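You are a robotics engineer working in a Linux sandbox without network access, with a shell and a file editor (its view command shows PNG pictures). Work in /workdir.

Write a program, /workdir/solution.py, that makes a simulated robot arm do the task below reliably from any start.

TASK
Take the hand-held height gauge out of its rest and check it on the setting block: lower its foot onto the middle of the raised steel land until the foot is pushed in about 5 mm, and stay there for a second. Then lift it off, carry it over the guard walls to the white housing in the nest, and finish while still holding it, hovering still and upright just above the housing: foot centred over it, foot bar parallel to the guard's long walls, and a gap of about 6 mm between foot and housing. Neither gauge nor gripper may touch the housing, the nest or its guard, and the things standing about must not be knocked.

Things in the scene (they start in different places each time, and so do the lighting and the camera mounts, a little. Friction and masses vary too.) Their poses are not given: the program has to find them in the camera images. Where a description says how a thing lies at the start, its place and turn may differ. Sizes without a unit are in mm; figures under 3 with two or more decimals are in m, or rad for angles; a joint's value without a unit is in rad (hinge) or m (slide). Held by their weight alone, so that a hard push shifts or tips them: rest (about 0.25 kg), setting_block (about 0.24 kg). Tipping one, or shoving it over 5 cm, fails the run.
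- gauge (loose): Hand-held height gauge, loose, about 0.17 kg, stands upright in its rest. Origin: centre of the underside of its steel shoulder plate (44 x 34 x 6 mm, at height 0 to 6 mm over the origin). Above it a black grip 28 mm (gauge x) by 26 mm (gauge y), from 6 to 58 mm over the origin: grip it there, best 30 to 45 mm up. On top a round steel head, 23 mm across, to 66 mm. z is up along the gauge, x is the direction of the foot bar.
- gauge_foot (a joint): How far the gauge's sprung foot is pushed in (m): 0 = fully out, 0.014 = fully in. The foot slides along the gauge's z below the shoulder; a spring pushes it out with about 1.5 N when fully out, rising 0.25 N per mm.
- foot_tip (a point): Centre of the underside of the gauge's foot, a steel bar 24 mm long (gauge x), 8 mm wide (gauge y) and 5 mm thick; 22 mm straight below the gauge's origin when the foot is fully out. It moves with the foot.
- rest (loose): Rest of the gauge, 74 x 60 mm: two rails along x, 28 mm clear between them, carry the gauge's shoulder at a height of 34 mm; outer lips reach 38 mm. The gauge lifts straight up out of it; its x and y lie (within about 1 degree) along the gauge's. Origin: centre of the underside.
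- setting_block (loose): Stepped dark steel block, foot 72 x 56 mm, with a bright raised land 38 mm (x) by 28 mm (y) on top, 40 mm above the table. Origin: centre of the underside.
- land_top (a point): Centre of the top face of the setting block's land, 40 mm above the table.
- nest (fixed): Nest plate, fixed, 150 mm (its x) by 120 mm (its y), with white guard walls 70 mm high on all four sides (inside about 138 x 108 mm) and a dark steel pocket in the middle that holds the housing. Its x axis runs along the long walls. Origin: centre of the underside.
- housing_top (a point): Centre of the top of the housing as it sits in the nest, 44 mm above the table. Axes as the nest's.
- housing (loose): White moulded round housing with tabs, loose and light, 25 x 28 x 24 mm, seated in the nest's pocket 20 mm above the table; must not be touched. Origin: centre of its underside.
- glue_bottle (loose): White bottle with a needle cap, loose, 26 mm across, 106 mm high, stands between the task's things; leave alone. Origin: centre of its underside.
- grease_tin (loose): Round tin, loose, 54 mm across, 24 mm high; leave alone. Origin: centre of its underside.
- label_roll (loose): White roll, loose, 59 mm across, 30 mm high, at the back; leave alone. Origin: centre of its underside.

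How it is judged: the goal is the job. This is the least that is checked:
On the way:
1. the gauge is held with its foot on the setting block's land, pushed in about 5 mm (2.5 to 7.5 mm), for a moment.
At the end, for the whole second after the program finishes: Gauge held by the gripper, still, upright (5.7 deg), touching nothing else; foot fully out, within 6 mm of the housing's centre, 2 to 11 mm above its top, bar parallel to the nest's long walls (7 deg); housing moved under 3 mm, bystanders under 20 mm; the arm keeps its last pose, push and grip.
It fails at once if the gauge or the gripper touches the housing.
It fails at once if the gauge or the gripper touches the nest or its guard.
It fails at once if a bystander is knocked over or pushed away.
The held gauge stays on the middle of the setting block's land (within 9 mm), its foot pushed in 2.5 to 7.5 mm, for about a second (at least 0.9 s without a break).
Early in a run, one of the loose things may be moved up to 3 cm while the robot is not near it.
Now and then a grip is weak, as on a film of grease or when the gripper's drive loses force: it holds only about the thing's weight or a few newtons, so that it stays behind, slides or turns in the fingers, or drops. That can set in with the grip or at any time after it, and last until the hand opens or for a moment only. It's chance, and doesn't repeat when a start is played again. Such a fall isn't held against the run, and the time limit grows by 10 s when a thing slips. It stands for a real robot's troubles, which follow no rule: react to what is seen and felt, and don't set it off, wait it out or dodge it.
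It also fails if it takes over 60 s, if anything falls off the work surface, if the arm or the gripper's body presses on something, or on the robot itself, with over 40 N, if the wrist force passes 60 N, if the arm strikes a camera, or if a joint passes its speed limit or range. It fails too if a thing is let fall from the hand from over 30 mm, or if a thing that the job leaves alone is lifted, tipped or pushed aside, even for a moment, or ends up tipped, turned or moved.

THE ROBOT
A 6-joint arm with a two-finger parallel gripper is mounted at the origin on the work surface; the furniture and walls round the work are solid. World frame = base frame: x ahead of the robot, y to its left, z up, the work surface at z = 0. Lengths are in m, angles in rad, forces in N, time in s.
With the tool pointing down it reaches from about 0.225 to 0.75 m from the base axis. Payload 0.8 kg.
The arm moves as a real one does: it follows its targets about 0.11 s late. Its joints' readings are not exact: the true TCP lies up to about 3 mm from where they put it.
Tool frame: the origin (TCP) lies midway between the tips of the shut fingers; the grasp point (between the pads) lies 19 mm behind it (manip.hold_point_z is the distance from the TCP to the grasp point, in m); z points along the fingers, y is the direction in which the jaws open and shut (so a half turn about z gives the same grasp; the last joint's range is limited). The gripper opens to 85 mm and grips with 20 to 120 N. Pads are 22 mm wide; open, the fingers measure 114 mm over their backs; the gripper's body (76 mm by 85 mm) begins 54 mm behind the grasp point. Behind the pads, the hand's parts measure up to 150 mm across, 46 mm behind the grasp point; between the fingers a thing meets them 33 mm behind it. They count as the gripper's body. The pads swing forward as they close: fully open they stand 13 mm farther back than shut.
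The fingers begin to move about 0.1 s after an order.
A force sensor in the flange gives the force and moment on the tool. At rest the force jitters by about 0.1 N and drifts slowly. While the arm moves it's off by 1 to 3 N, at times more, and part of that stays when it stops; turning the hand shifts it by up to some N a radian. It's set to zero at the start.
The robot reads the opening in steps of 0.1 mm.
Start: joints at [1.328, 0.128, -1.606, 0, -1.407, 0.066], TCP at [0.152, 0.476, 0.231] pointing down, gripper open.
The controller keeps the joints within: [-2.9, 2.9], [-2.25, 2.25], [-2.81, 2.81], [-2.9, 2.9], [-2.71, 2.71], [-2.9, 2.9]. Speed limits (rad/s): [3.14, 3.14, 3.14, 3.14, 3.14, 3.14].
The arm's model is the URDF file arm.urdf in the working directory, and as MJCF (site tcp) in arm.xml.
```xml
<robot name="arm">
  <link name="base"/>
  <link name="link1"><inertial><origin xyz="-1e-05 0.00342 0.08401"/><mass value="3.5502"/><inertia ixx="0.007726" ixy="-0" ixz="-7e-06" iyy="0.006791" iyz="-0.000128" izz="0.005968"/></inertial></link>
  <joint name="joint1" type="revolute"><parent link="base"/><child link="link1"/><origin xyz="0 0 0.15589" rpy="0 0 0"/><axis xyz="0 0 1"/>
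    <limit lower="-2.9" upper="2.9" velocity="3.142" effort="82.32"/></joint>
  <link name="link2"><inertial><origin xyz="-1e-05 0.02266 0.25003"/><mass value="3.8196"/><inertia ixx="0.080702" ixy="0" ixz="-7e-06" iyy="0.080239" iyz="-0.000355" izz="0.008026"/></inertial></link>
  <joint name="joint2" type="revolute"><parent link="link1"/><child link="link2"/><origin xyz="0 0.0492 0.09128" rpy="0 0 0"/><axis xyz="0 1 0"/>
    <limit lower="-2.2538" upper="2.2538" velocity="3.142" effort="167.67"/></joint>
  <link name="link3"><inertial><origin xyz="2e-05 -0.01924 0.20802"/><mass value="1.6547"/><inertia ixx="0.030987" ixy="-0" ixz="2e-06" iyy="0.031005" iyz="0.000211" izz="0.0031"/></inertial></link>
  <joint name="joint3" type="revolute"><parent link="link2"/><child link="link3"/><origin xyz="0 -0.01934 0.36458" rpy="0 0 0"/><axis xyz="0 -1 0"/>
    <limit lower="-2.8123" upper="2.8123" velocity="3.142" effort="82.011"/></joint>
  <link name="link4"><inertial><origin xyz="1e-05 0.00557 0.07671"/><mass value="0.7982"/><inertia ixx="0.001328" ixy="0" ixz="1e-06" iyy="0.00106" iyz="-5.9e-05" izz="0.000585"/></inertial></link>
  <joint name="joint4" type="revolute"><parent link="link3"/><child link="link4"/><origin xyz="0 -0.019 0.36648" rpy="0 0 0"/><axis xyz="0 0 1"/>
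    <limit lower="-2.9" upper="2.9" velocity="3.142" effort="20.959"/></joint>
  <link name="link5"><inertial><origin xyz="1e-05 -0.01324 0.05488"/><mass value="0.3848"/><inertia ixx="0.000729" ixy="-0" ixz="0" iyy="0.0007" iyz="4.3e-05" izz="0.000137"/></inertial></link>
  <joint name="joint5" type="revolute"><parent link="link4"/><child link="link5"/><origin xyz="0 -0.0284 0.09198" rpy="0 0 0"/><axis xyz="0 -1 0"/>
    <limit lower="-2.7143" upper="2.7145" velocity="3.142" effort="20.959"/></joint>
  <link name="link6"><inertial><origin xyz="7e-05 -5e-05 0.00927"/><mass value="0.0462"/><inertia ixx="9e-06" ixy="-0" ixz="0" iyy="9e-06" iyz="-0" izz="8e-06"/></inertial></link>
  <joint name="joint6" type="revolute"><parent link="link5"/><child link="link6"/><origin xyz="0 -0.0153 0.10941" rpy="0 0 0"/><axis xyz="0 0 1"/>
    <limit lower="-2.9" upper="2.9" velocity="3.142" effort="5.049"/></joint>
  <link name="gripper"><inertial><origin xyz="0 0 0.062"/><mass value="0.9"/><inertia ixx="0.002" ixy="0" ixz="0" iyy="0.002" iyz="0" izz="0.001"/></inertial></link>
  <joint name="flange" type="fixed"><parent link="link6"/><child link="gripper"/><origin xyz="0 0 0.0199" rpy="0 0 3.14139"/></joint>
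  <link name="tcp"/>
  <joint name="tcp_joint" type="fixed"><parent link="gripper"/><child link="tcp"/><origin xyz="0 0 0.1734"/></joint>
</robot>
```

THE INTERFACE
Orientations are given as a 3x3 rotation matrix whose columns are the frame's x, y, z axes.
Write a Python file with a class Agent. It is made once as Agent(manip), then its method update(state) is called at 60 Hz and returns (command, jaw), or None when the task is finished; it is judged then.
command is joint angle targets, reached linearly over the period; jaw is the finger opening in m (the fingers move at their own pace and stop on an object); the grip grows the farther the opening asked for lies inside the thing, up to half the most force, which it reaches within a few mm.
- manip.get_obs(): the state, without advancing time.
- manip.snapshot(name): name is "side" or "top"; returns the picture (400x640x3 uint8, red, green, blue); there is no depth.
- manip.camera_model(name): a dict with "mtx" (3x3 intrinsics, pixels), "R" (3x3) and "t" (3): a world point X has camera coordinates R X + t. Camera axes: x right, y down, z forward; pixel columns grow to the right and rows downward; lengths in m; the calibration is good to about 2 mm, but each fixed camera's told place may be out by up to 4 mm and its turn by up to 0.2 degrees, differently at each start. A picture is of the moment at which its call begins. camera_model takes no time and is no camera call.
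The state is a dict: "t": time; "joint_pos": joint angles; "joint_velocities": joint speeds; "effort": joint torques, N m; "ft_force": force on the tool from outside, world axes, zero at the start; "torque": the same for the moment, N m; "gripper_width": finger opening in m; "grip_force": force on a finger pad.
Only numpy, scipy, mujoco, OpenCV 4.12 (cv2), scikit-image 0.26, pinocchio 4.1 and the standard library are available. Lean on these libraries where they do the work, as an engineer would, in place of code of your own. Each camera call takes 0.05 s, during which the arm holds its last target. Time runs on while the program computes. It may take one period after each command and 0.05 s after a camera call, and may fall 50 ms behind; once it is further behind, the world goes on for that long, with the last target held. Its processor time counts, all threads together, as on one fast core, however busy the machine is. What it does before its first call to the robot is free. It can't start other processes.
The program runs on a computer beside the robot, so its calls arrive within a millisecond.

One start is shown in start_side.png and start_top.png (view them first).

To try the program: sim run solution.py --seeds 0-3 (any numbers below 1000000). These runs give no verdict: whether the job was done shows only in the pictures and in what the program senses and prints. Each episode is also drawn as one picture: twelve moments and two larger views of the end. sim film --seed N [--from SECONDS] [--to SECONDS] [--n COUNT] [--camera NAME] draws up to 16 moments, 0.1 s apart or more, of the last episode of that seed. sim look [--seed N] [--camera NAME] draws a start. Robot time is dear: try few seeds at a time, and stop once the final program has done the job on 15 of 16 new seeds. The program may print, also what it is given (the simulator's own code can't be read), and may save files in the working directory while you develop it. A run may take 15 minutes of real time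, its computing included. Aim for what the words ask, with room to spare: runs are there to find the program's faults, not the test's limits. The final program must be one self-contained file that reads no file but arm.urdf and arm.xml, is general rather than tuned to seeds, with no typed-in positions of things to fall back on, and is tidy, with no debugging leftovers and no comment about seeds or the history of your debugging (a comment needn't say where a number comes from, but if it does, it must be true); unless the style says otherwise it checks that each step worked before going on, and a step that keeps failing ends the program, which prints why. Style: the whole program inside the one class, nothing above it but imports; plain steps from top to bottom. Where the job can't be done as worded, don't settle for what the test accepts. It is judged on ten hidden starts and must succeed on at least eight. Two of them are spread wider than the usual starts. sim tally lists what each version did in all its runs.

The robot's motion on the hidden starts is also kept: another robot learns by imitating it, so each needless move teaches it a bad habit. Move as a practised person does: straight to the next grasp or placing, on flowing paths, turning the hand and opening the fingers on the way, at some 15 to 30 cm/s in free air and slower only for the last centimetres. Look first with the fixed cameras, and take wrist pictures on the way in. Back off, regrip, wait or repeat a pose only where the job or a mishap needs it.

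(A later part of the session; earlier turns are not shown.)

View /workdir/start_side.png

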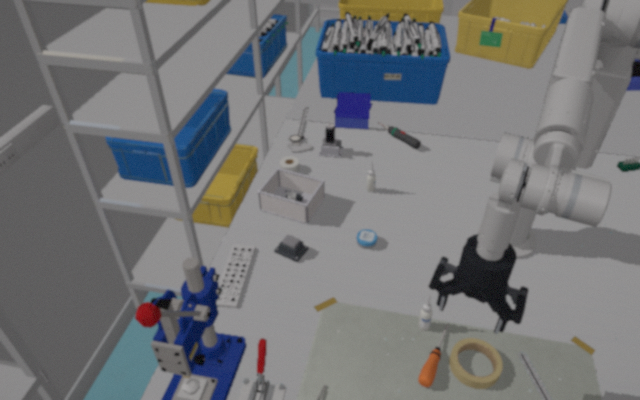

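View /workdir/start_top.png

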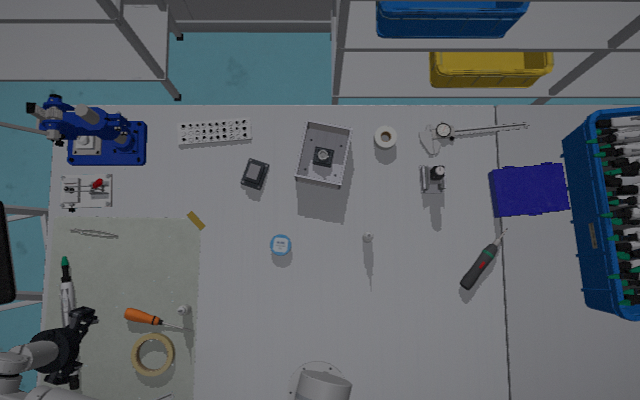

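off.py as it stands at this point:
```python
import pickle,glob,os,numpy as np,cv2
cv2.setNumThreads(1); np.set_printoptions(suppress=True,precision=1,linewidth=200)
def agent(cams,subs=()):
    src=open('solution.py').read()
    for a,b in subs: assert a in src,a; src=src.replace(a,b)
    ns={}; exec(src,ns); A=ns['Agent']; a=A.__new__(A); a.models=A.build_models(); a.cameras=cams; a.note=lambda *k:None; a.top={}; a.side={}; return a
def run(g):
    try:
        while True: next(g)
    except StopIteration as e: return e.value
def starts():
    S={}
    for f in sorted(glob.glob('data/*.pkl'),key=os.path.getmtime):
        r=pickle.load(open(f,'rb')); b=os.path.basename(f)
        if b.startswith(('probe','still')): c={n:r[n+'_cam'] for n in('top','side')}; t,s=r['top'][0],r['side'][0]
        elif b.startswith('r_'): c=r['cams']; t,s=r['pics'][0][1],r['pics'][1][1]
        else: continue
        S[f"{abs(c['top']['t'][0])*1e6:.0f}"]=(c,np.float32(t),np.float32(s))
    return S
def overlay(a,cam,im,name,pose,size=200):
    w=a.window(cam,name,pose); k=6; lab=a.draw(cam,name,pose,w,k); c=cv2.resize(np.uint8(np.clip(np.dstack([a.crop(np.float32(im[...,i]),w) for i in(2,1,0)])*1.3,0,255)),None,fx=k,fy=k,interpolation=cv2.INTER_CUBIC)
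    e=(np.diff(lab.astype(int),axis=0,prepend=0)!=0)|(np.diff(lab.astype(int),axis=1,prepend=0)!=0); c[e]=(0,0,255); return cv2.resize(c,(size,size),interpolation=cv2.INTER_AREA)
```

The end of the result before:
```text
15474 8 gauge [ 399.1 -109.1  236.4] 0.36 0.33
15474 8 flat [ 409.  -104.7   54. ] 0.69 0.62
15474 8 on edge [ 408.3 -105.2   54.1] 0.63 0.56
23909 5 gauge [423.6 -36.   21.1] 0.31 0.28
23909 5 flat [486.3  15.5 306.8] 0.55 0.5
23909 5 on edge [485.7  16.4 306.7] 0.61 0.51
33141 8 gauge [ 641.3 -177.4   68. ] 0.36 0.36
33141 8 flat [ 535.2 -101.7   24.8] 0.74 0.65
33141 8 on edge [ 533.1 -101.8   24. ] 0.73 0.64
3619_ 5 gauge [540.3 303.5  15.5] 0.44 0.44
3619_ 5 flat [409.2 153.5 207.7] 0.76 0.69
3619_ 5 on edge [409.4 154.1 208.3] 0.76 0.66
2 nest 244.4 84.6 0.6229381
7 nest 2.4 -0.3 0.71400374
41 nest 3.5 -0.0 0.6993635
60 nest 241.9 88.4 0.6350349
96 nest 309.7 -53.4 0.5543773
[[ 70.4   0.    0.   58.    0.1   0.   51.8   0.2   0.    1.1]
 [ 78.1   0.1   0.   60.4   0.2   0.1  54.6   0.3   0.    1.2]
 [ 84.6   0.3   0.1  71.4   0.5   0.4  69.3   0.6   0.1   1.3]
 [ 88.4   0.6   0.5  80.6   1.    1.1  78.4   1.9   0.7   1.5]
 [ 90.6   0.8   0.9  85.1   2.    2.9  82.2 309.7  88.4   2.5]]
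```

```bash
cd /workdir; cat > t5.py <<'E'
from off import *
from multiprocessing import Pool
c=starts()['8240'][0]
def one(i):
    a=agent(c,[('return {"gauge": model(in_rest),','return {"pocket": model(prisms((box(46, 50), 12, 21, 1, 0.3), (disc(26), 21, 44, 1, 1.0))), "gauge": model(in_rest),')])
    im=cv2.imread(f'looks/top_{i}.png'); t=np.float32(im).mean(2); spots=a.busy_spots(t); P={}
    for k in ('block','gauge','nest'):
        p,q=run(a.search(t,k,spots)); spots=[s for s in spots if np.linalg.norm((s-p)[:2])>.05]; P[k]=p
    m=a.comparison('top',t,'nest',p); st=np.array([0.0008*a.X,0.0008*a.Y,0.02*a.YAW])
    F=[run(a.refine(m,p+np.r_[u,v,0,0,0,0]*.002,st)) for u in(-1,0,1) for v in(-1,0,1)]; b=min(F,key=lambda f:np.log1p((m(f[0])/7)**2).sum())[0]
    k=run(a.refine(a.comparison('top',t,'pocket',b),b,st))[0]
    return i,P,(b-p)[:2]*1e3,(k-b)[:2]*1e3,overlay(a,'top',im[...,::-1],'nest',p,440)
R=Pool(4).map(one,range(100)); pickle.dump([{k:v[:5] for k,v in r[1].items()} for r in R],open('ref.pkl','wb'))
A=np.array([r[2] for r in R]); B=np.array([r[3] for r in R]); np.set_printoptions(precision=2)
print(A.std(0),B.mean(0),B.std(0)); W=[r for r in R if abs(r[2]).max()>.7 or abs(r[3]).max()>1.6]
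for r in W: print(r[0],r[1]['nest'][:2],r[2],r[3])
W.sort(key=lambda r:-abs(r[2]+r[3]).max()); cv2.imwrite('m0.png',np.hstack([r[4] for r in W[:4]]))
E
OMP_NUM_THREADS=1 OPENBLAS_NUM_THREADS=1 python3 t5.py
```

View /workdir/m0.png

```text
[0.9  0.79] [-0.11  0.19] [0.91 1.07]
1 [ 0.47 -0.32] [-0.85 -0.14] [0.73 0.79]
4 [0.42 0.19] [-2.41 -1.74] [2.55 1.31]
7 [ 0.48 -0.16] [0.02 2.6 ] [-0.24 -1.75]
11 [ 0.54 -0.04] [1.61 0.19] [-0.86  0.7 ]
13 [ 0.42 -0.28] [-0.22  0.34] [ 0.19 -1.81]
17 [ 0.48 -0.07] [-0.37 -0.78] [0.81 1.83]
18 [ 0.47 -0.1 ] [-0.9   0.25] [-0.07  0.02]
19 [ 0.58 -0.03] [-0.39  3.36] [ 0.59 -4.06]
20 [ 0.57 -0.09] [-0.12 -1.37] [-0.08  1.73]
21 [ 0.57 -0.  ] [-2.86  0.16] [ 2.23 -0.32]
22 [0.57 0.03] [-0.74  0.28] [0.05 0.21]
25 [ 0.45 -0.34] [ 0.55 -1.22] [-0.17  2.17]
28 [ 0.41 -0.14] [ 0.71 -0.42] [-1.23  0.73]
30 [ 0.57 -0.02] [-3.21 -1.12] [2.13 1.43]
31 [ 0.37 -0.2 ] [-2.71 -1.47] [2.19 3.47]
32 [0.48 0.13] [-0.02 -0.96] [-0.19  0.16]
41 [ 0.53 -0.05] [-2.95 -1.1 ] [1.76 2.21]
42 [0.4  0.21] [ 0.2  -0.53] [-1.65 -0.1 ]
46 [0.41 0.28] [ 0.39 -0.7 ] [-0.83  0.24]
55 [0.48 0.01] [-0.    2.68] [-0.68 -2.45]
56 [ 0.39 -0.24] [ 0.21 -0.22] [-1.12  2.74]
58 [0.4  0.41] [-0.12 -0.53] [0.24 1.64]
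71 [ 0.48 -0.02] [-4.05  0.61] [ 3.35 -0.91]
73 [ 0.57 -0.05] [-1.79  0.72] [1.04 0.02]
78 [ 0.34 -0.22] [0.71 3.46] [-1.23 -3.26]
84 [0.6  0.07] [-2.88  0.38] [ 2.94 -0.16]
88 [ 0.33 -0.24] [-3.36 -1.28] [2.91 0.33]
91 [0.58 0.02] [ 0.37 -1.72] [-0.46  2.22]
95 [0.61 0.04] [-0.92  0.  ] [0.08 0.09]
99 [ 0.48 -0.21] [-0.71 -0.02] [0.22 0.64]
```

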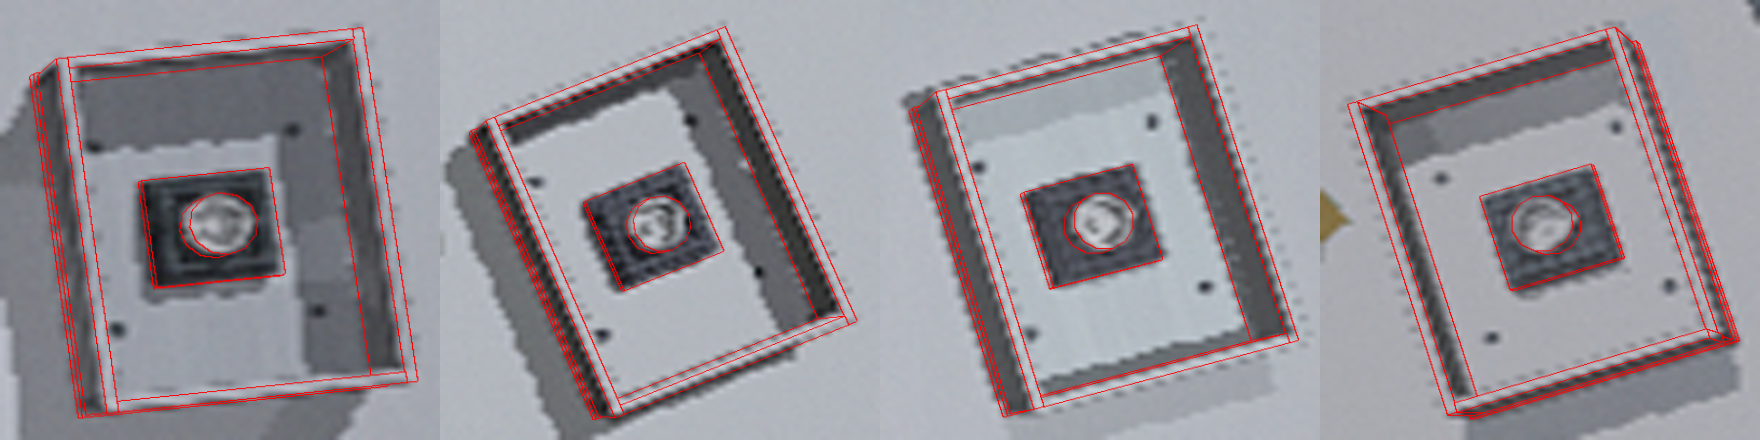

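```bash
cd /workdir; cat > t6.py <<'E'
from off import *
from multiprocessing import Pool
import sys
S=starts(); c=S['8240'][0]; ref=pickle.load(open('ref.pkl','rb'))
OLD='''shades = np.linalg.solve(basis.T @ basis + 0.01 * np.eye(basis.shape[1]), basis.T @ seen)'''
def mk(cams,lam):
    return agent(cams,[('return {"gauge": model(in_rest),','return {"pocket": model(prisms((box(46, 50), 12, 21, 1, 0.3), (disc(26), 21, 44, 1, 1.0))), "gauge": model(in_rest),'),
      (OLD,f'usual = np.percentile(self.crop(image,window),80)*np.r_[self.models[name]["shades"],np.zeros(basis.shape[1]-count)]; shades = np.linalg.solve(basis.T @ basis + {lam} * np.eye(basis.shape[1]), basis.T @ seen+{lam}*usual)')])
def one(k):
    i,lam=k; a=mk(c,lam); a0=mk(c,.01); t=np.float32(cv2.imread(f'looks/top_{i}.png')).mean(2); p=np.r_[ref[i]['nest'],0]; st=np.array([0.0008*a.X,0.0008*a.Y,0.02*a.YAW])
    k=run(a.refine(a0.comparison('top',t,'pocket',p),p,st))[0]; m=a.comparison('top',t,'nest',p)
    return [(run(a.refine(m,p+np.r_[u,v,0,0,0,0]*.002,st))[0]-k)[:2]*1e3 for u,v in((1,1),(-1,1),(1,-1),(-1,-1))]
def two(k):
    n,lam=k; c,t,s=S[n]; a=mk(c,lam); P=iter([t,s]); a.picture=lambda k:next(P); run(a.survey())
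    return np.array([np.r_[(a.side[k]-a.top[k])[[0,1,3]]*[1e3,1e3,57.3],a.top[k][1]] for k in a.top])
np.set_printoptions(precision=2)
with Pool(4) as P:
  for lam in (.01,.5,2,8):
    X=np.array(P.map(one,[(i,lam) for i in range(100)])).reshape(-1,2); Y=np.array(P.map(two,[(n,lam) for n in S]))
    print(lam,'top nest-pocket',X.mean(0),X.std(0),np.percentile(abs(X),99,axis=0))
    for n,(i,j) in dict(nest_block=(2,0),nest_gauge=(2,1),gauge_block=(1,0)).items(): d=(Y[:,i]-Y[:,j])[:,:2]; print('   ',n,d.mean(0),d.std(0),abs(d).max(0))
    print('    yaw',Y[:,:,2].mean(0),Y[:,:,2].std(0))
E
OMP_NUM_THREADS=1 OPENBLAS_NUM_THREADS=1 python3 t6.py
```

```text
0.01 top nest-pocket [ 0.17 -0.15] [0.94 1.14] [3.04 3.13]
    nest_block [0.04 3.09] [1.64 4.39] [ 4.11 13.9 ]
    nest_gauge [0.11 3.35] [2.12 4.01] [ 5.05 12.84]
    gauge_block [-0.07 -0.26] [1.46 2.41] [2.97 4.12]
    yaw [ 0.26  0.75 -0.07] [0.76 1.74 0.69]
0.5 top nest-pocket [ 0.19 -0.15] [0.89 1.1 ] [3.08 3.14]
    nest_block [-0.11  3.44] [1.65 4.62] [ 4.16 14.95]
    nest_gauge [0.04 3.19] [2.05 4.03] [ 4.62 12.89]
    gauge_block [-0.15  0.25] [1.25 2.37] [2.56 4.  ]
    yaw [ 0.29  0.68 -0.  ] [0.74 1.56 0.62]
2 top nest-pocket [ 0.22 -0.16] [0.81 1.05] [2.86 3.06]
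    nest_block [-0.29  3.61] [1.52 4.4 ] [ 4.17 14.52]
    nest_gauge [0.03 2.83] [1.98 3.9 ] [ 4.77 12.07]
    gauge_block [-0.32  0.78] [1.27 2.2 ] [2.83 4.37]
    yaw [0.37 0.72 0.03] [0.69 1.54 0.68]
8 top nest-pocket [ 0.29 -0.17] [0.66 0.99] [2.43 2.97]
    nest_block [-0.26  3.87] [1.4  3.75] [ 3.61 13.41]
    nest_gauge [0.11 2.66] [1.85 3.59] [ 3.7  11.13]
    gauge_block [-0.36  1.21] [1.16 2.31] [2.47 4.05]
    yaw [0.31 0.71 0.1 ] [0.89 1.56 0.66]
```

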